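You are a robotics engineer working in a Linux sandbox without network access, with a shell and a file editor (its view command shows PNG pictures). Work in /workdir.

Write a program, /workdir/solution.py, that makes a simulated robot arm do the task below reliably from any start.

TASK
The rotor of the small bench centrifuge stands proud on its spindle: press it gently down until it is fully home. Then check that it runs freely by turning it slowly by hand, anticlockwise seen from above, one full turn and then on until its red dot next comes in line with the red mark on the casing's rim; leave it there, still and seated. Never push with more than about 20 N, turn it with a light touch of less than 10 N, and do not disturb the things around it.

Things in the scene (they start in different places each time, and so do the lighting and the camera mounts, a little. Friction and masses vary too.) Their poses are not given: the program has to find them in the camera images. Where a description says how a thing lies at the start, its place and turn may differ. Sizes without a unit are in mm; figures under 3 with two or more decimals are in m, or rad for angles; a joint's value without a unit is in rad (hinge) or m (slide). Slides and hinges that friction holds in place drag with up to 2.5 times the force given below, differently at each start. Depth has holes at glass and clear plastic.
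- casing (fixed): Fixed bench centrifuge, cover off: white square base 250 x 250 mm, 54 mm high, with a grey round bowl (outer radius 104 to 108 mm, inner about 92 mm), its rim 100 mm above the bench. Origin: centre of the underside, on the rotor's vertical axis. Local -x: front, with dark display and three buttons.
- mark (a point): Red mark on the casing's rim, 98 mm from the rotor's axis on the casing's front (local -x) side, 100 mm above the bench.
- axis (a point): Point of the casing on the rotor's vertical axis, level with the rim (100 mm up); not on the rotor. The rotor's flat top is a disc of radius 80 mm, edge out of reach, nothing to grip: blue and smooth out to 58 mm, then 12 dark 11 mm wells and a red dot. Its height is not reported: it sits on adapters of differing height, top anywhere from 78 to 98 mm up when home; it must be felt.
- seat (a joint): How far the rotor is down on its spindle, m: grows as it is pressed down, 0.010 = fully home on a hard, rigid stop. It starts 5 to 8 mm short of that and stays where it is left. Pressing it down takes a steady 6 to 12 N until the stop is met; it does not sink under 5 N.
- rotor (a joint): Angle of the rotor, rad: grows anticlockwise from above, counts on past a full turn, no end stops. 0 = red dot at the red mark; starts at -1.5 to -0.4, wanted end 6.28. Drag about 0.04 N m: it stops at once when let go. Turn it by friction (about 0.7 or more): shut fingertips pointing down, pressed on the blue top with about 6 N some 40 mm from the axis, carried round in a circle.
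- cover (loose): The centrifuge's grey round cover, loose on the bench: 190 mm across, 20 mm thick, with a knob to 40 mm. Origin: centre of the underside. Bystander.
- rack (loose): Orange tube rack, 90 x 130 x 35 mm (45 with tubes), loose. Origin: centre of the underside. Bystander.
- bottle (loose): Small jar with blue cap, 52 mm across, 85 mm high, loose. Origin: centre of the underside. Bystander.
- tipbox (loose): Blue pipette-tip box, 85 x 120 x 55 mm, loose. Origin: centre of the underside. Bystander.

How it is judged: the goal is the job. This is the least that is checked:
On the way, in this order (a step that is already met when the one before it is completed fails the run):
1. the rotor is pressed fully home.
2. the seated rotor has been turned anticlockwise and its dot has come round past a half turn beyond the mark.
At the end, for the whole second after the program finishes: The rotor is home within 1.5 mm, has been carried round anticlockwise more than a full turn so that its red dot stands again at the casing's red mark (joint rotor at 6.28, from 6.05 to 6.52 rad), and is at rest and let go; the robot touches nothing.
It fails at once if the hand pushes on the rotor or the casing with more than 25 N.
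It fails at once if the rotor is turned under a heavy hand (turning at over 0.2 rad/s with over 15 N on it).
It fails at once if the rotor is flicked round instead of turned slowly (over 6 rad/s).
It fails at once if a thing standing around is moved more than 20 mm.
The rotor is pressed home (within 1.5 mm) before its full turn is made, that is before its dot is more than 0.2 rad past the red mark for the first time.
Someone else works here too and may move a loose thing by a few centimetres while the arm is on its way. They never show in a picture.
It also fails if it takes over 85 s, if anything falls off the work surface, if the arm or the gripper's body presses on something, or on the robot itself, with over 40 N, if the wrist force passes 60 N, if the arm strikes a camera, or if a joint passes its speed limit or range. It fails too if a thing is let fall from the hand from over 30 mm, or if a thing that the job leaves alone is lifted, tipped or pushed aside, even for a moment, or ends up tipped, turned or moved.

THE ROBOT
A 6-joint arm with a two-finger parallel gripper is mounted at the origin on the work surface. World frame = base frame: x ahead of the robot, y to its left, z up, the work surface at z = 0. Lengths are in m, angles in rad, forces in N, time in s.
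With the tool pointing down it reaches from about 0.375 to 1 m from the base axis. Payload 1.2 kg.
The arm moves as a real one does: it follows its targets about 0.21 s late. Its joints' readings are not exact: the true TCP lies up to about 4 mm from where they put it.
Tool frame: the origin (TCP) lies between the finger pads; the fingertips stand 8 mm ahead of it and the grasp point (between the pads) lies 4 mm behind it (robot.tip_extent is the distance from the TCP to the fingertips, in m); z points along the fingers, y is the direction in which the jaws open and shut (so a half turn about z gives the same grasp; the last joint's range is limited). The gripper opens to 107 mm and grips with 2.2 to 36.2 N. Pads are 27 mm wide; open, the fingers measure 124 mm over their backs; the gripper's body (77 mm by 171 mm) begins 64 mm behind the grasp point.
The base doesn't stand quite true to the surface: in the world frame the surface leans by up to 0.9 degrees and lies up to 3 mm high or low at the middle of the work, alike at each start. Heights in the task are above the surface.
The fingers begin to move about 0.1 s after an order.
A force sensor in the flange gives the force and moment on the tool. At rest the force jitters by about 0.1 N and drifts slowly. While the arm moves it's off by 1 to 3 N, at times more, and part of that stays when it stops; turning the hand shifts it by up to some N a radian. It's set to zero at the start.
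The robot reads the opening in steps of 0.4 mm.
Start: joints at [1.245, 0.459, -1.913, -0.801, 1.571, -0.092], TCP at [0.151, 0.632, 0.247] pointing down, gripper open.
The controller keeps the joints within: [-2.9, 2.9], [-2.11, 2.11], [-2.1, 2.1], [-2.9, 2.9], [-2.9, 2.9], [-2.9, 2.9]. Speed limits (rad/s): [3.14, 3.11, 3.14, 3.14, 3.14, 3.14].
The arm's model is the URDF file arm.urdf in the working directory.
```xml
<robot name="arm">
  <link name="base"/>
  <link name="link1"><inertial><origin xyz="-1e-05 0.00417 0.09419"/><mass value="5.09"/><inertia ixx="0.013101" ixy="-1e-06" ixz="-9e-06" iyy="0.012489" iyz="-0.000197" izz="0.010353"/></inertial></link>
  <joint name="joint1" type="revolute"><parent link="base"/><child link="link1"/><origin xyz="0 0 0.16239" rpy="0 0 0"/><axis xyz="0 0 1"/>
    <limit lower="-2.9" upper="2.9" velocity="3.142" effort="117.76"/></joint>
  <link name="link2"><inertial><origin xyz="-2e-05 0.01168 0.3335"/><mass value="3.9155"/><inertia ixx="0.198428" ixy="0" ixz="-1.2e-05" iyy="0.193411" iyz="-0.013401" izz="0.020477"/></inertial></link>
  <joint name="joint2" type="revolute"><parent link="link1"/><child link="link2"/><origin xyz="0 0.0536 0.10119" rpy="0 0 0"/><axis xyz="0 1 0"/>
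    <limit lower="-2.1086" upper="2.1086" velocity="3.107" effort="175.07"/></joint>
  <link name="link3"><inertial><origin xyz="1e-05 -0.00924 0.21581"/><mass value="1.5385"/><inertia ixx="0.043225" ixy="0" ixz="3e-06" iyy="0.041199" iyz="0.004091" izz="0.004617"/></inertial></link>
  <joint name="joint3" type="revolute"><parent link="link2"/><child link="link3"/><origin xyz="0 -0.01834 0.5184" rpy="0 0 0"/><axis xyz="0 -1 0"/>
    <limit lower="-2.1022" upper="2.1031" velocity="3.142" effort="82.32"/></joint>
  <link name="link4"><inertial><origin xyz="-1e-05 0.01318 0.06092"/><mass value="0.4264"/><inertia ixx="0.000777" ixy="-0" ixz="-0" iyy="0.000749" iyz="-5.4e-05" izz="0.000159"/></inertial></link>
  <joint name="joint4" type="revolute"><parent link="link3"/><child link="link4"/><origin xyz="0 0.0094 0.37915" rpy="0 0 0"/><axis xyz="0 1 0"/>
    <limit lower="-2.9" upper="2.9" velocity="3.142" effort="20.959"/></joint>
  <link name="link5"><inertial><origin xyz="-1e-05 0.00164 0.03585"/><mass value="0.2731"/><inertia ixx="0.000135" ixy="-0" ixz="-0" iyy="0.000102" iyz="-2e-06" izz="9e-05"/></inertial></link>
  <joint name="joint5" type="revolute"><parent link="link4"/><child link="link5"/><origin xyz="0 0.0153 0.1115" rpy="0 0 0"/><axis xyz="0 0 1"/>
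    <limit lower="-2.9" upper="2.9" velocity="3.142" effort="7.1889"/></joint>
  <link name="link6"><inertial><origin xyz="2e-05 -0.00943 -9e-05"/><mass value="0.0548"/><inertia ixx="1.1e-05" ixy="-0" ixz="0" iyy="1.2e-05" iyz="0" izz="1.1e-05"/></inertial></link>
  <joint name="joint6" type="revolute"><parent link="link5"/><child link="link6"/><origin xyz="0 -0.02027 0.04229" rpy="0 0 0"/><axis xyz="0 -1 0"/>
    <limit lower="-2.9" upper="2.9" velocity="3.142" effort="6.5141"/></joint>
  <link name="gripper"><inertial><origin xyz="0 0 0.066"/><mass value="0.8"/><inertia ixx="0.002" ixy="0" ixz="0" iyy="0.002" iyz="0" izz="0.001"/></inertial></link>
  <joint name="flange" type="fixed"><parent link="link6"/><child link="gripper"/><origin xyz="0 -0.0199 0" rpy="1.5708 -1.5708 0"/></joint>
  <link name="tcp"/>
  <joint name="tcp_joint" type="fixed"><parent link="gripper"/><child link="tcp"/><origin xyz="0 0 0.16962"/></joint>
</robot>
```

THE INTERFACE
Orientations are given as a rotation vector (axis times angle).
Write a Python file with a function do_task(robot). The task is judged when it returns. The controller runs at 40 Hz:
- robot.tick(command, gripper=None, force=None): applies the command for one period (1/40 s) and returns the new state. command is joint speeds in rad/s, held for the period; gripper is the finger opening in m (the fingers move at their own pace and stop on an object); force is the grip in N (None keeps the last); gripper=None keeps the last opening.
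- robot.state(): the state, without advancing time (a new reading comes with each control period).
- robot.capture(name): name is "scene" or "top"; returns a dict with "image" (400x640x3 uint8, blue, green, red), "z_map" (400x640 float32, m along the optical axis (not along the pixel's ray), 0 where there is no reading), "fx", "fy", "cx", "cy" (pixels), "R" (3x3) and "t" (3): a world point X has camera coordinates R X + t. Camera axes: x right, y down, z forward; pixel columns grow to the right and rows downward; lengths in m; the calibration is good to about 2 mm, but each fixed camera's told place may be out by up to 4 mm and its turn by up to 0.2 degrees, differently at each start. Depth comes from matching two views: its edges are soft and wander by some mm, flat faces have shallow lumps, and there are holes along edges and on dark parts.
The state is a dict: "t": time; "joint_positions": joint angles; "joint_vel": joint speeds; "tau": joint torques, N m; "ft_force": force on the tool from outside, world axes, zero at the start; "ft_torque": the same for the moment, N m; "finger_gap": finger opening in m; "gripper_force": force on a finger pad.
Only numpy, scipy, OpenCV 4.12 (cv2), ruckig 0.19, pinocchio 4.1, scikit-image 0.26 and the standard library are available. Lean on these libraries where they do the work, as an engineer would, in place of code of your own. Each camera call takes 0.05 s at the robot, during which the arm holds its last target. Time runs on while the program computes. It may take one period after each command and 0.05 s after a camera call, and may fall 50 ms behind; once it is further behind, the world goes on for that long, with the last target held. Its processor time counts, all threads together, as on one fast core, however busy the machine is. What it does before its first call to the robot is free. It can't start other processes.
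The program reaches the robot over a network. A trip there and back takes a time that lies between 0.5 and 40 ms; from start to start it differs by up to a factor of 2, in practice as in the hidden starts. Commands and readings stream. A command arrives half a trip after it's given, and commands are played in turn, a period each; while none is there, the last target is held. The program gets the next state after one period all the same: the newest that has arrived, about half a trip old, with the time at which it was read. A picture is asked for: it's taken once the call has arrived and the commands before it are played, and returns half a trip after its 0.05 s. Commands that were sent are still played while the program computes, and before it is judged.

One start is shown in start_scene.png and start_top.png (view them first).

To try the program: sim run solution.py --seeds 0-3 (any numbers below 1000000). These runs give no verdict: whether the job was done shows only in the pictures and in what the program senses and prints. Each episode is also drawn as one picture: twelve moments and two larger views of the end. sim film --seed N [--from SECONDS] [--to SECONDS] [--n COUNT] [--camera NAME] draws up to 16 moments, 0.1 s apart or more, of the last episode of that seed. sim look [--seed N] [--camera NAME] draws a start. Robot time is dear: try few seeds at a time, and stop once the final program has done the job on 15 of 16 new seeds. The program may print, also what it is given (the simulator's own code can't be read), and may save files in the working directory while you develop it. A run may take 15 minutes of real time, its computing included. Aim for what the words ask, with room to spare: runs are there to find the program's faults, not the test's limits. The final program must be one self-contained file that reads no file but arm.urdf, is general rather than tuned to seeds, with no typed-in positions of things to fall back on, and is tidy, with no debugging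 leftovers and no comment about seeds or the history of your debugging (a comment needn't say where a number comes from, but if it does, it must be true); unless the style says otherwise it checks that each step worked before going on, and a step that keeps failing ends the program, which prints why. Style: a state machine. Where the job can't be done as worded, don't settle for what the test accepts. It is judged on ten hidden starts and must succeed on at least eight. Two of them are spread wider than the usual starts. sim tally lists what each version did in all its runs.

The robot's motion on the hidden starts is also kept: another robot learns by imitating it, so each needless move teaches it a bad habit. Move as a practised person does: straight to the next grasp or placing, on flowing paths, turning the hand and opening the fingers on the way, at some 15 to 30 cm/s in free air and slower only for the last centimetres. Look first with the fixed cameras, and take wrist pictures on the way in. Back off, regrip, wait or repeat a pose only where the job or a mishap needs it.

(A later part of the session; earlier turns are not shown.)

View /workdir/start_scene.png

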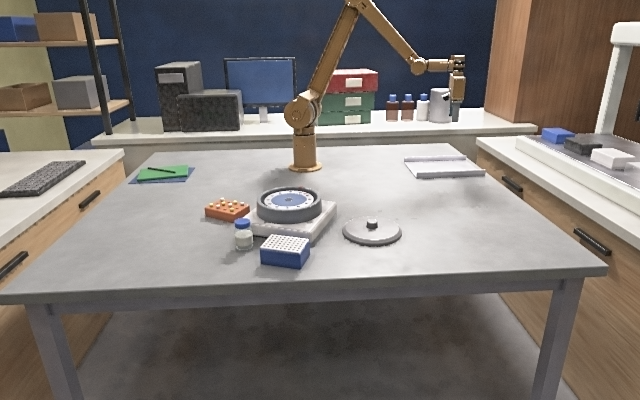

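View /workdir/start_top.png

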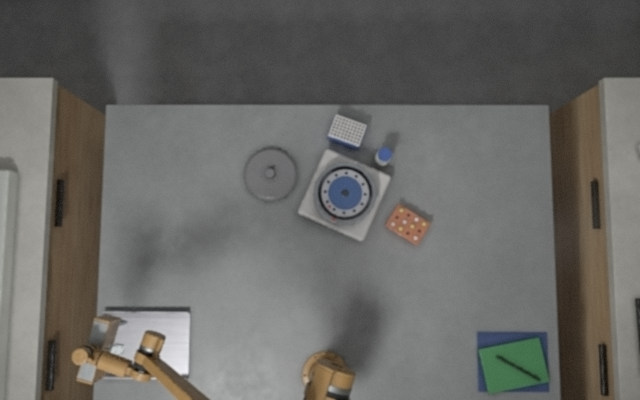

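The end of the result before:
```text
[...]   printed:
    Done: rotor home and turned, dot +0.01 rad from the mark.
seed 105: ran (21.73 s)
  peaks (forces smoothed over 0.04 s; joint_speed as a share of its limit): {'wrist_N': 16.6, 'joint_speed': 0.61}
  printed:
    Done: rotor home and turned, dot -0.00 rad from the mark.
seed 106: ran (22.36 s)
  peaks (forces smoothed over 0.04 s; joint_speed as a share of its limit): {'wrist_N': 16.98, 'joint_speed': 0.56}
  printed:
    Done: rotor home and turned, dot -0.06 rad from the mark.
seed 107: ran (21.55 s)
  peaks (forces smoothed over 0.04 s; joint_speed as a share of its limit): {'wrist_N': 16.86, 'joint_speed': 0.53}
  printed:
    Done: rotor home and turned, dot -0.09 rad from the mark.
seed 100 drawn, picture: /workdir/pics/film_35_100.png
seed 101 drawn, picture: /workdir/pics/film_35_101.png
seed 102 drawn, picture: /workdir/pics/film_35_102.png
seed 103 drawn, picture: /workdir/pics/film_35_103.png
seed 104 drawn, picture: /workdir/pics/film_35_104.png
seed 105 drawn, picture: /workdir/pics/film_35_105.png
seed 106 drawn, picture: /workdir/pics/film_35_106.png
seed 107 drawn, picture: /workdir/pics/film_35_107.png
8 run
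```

```bash
cd /workdir; sim run solution.py --seeds 108-115 | grep -v drawn; python3 - <<'E'
import cv2,glob,numpy as np
T=[]
for s in range(100,116):
    im=cv2.imread(glob.glob('pics/film_*_%d.png'%s)[-1])[675:,:600];f=im.astype('f')
    b=cv2.GaussianBlur((f[...,0]-f[...,2])/(f[...,0]+f[...,2]+20),(0,0),1)
    d=(np.hypot(*np.mgrid[-26:27,-26:27])<18).astype('f')
    y,x=np.unravel_index(cv2.matchTemplate(b,d,cv2.TM_CCOEFF_NORMED)[60:330,100:450].argmax(),(270,350));y+=86;x+=126
    c=cv2.resize(im[y-42:y+42,x-42:x+42],(336,336),interpolation=cv2.INTER_CUBIC);cv2.putText(c,str(s),(4,20),0,.7,(0,255,255),2);T.append(c)
cv2.imwrite('z.png',np.vstack([np.hstack(T[i:i+4]) for i in range(0,16,4)]))
E
sim film --seed 104 --from 0 --to 21.8 --n 16; sim tally solution.py
```

View /workdir/z.png

View /workdir/pics/film_35_100.png

```text
seed 108: ran (21.33 s)
  peaks (forces smoothed over 0.04 s; joint_speed as a share of its limit): {'wrist_N': 15.65, 'joint_speed': 0.57}
  printed:
    Done: rotor home and turned, dot -0.03 rad from the mark.
seed 109: ran (20.15 s)
  peaks (forces smoothed over 0.04 s; joint_speed as a share of its limit): {'wrist_N': 16.0, 'joint_speed': 0.62}
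  printed:
    Done: rotor home and turned, dot +0.06 rad from the mark.
seed 110: ran (22.41 s)
  peaks (forces smoothed over 0.04 s; joint_speed as a share of its limit): {'wrist_N': 16.51, 'joint_speed': 0.28}
  printed:
    Done: rotor home and turned, dot -0.01 rad from the mark.
seed 111: ran (30.68 s)
  peaks (forces smoothed over 0.04 s; joint_speed as a share of its limit): {'wrist_N': 16.07, 'joint_speed': 0.53}
  printed:
    Done: rotor home and turned, dot -0.03 rad from the mark.
seed 112: ran (20.6 s)
  peaks (forces smoothed over 0.04 s; joint_speed as a share of its limit): {'wrist_N': 16.19, 'joint_speed': 0.61}
  printed:
    Done: rotor home and turned, dot +0.06 rad from the mark.
seed 113: ran (21.26 s)
  peaks (forces smoothed over 0.04 s; joint_speed as a share of its limit): {'wrist_N': 16.48, 'joint_speed': 0.61}
  printed:
    Done: rotor home and turned, dot +0.02 rad from the mark.
seed 114: ran (22.53 s)
  peaks (forces smoothed over 0.04 s; joint_speed as a share of its limit): {'wrist_N': 15.69, 'joint_speed': 0.58}
  printed:
    Done: rotor home and turned, dot -0.06 rad from the mark.
seed 115: ran (22.56 s)
  peaks (forces smoothed over 0.04 s; joint_speed as a share of its limit): {'wrist_N': 15.39, 'joint_speed': 0.56}
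  printed:
    Done: rotor home and turned, dot +0.06 rad from the mark.
8 run
picture: /workdir/pics/part_0_104.png
version 1, grab.py: 10 runs, on seeds 0-9; peak wrist force 0 N, highest fall 0 mm, largest shift of a thing to be left alone 0 mm
version 2, exp1.py: 1 runs, on seeds 1; peak wrist force 0 N, highest fall 0 mm, largest shift of a thing to be left alone 0 mm
version 3, dev.py: 2 runs, on seeds 0-1; peak wrist force 15 N, highest fall 0 mm, largest shift of a thing to be left alone 0 mm
version 4, dev.py: 3 runs, on seeds 0-2; peak wrist force 19 N, highest fall 0 mm, largest shift of a thing to be left alone 0 mm
version 5, dev.py: 3 runs, on seeds 1-3; peak wrist force 16 N, highest fall 0 mm, largest shift of a thing to be left alone 0 mm
version 6, fault.py: 1 runs, on seeds 4; peak wrist force 16 N, highest fall 0 mm, largest shift of a thing to be left alone 0 mm
version 7, fault.py: 1 runs, on seeds 5; peak wrist force 17 N, highest fall 0 mm, largest shift of a thing to be left alone 0 mm
version 8, dev.py: 6 runs, on seeds 5-10; peak wrist force 16 N, highest fall 0 mm, largest shift of a thing to be left alone 0 mm
version 9, solution.py as it stands: 16 runs, on seeds 100-115; peak wrist force 17 N, highest fall 0 mm, largest shift of a thing to be left alone 0 mm
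```

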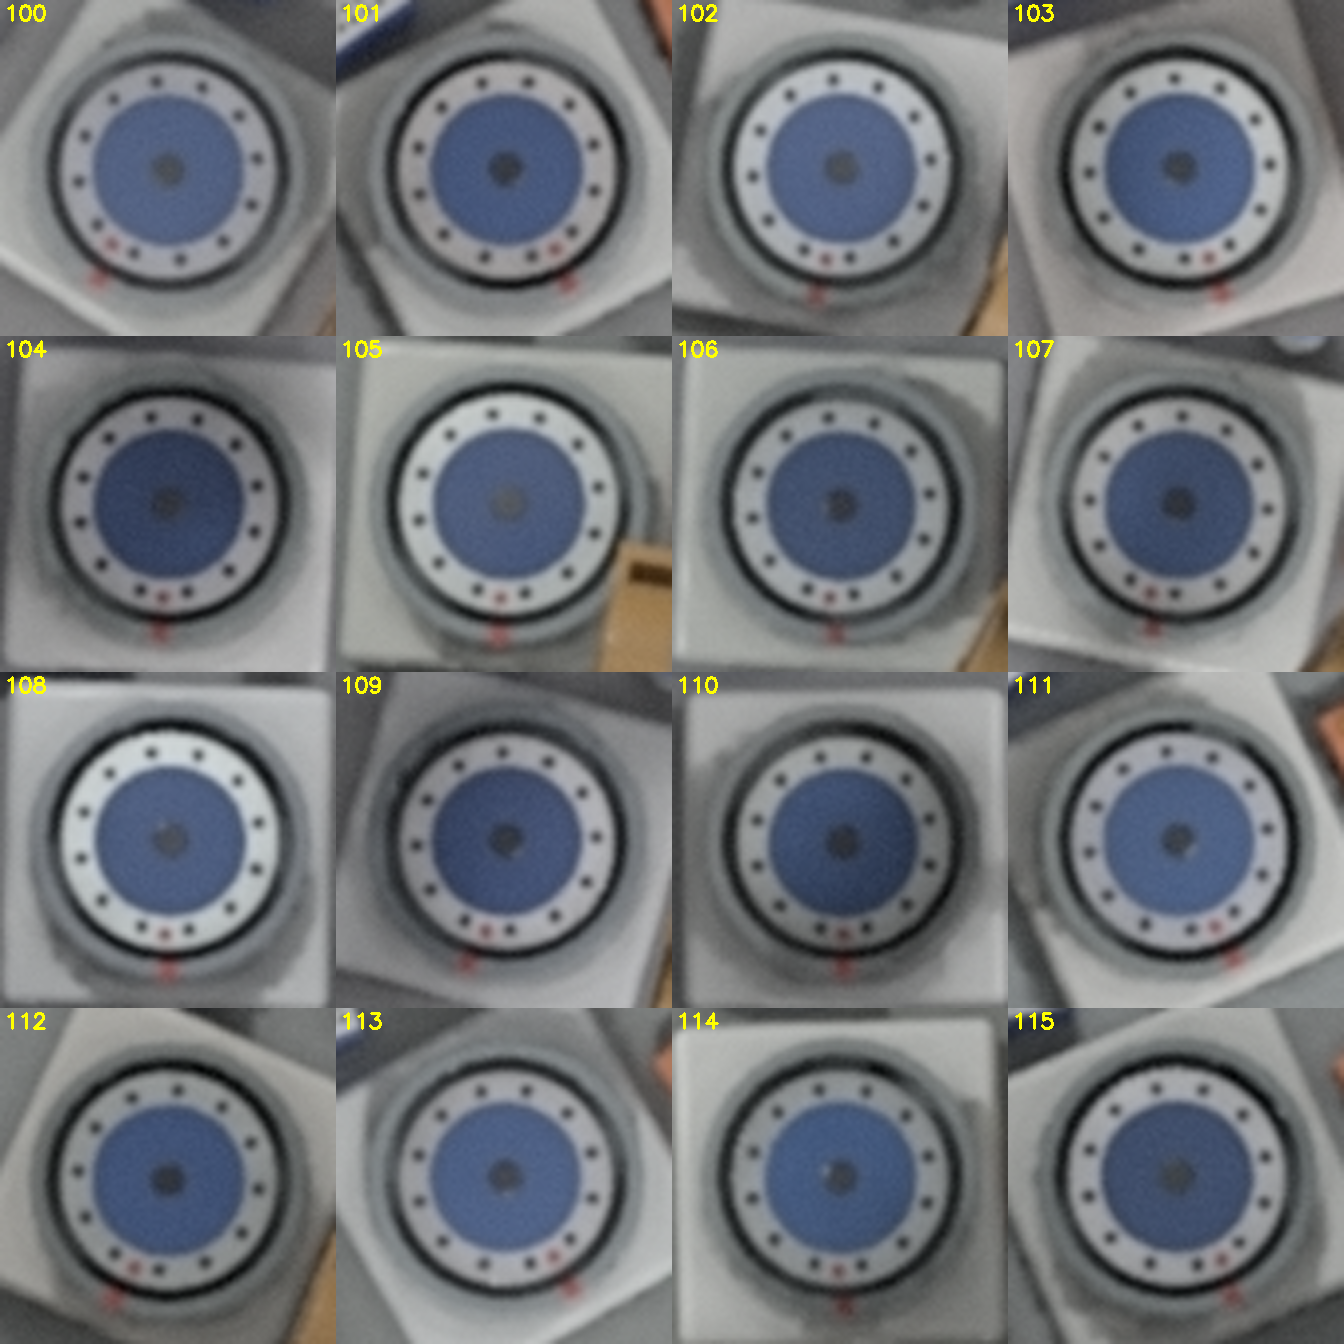

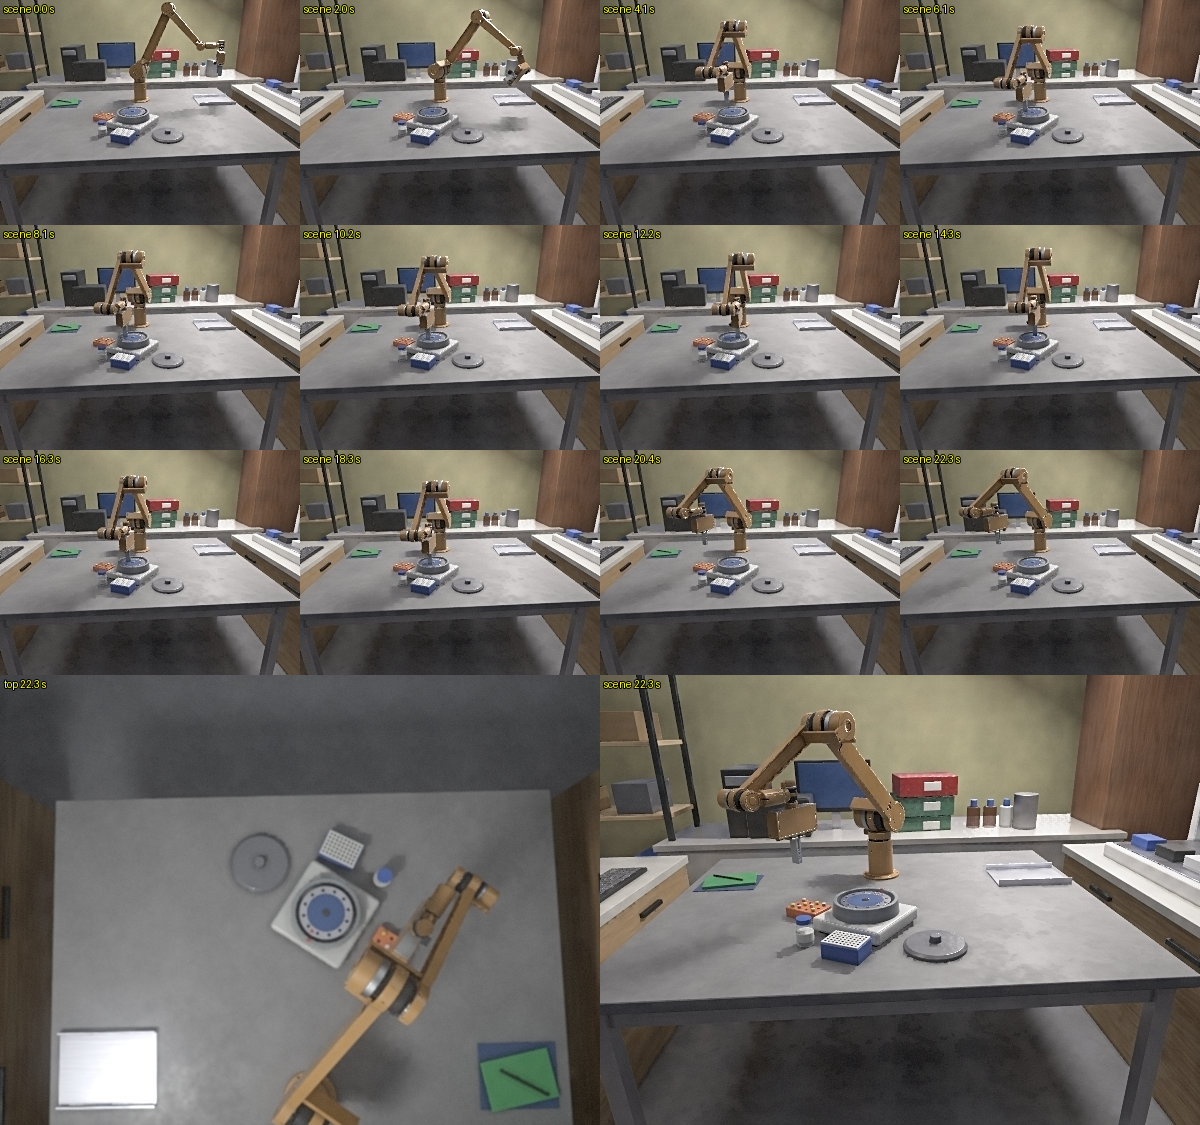

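```bash
cd /workdir; sim film --seed 111 --from 9 --to 30 --n 16 --camera top; rm -rf dev.py fault.py exp1.py grab.py old __pycache__; ls pics | grep 111
```

```text
picture: /workdir/pics/part_1_111.png
film_43_111.png
part_1_111.png
```

View /workdir/pics/part_1_111.png

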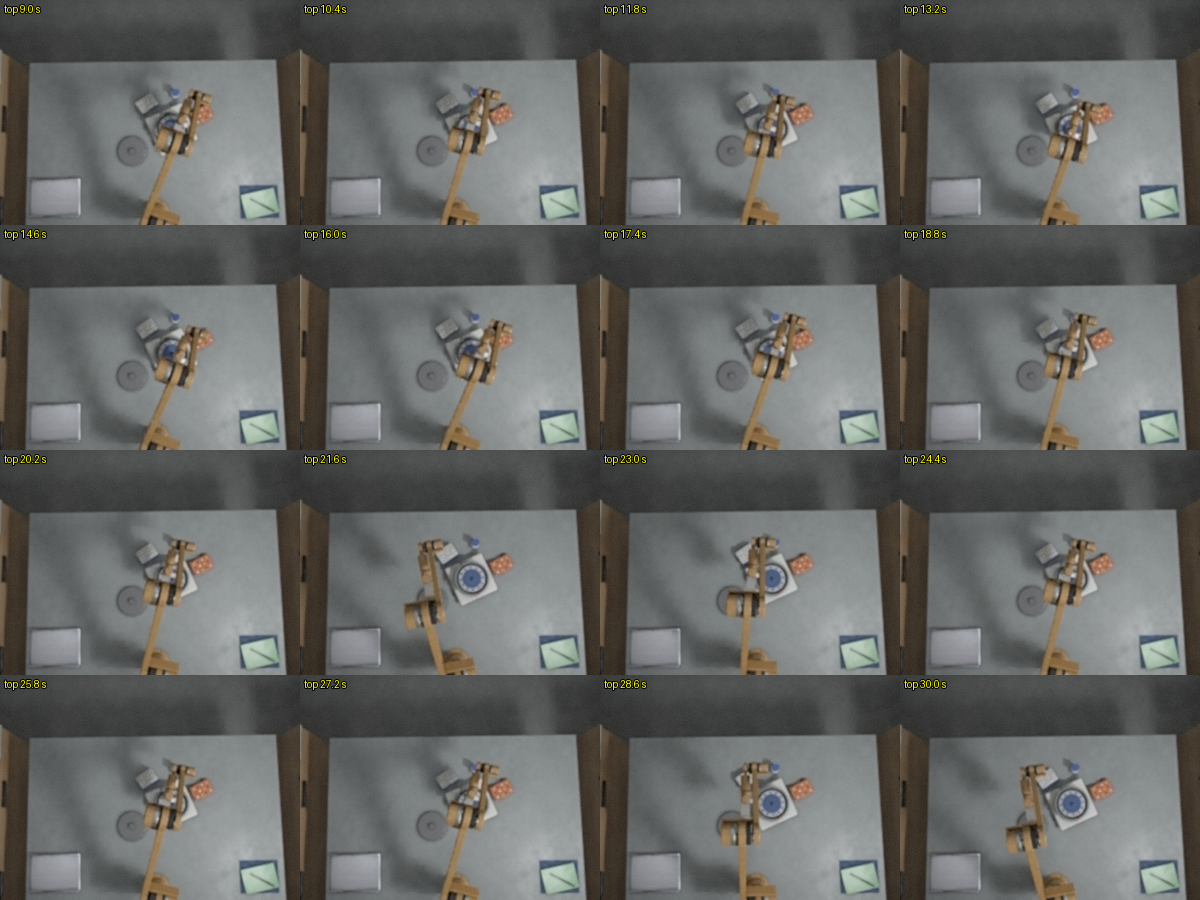

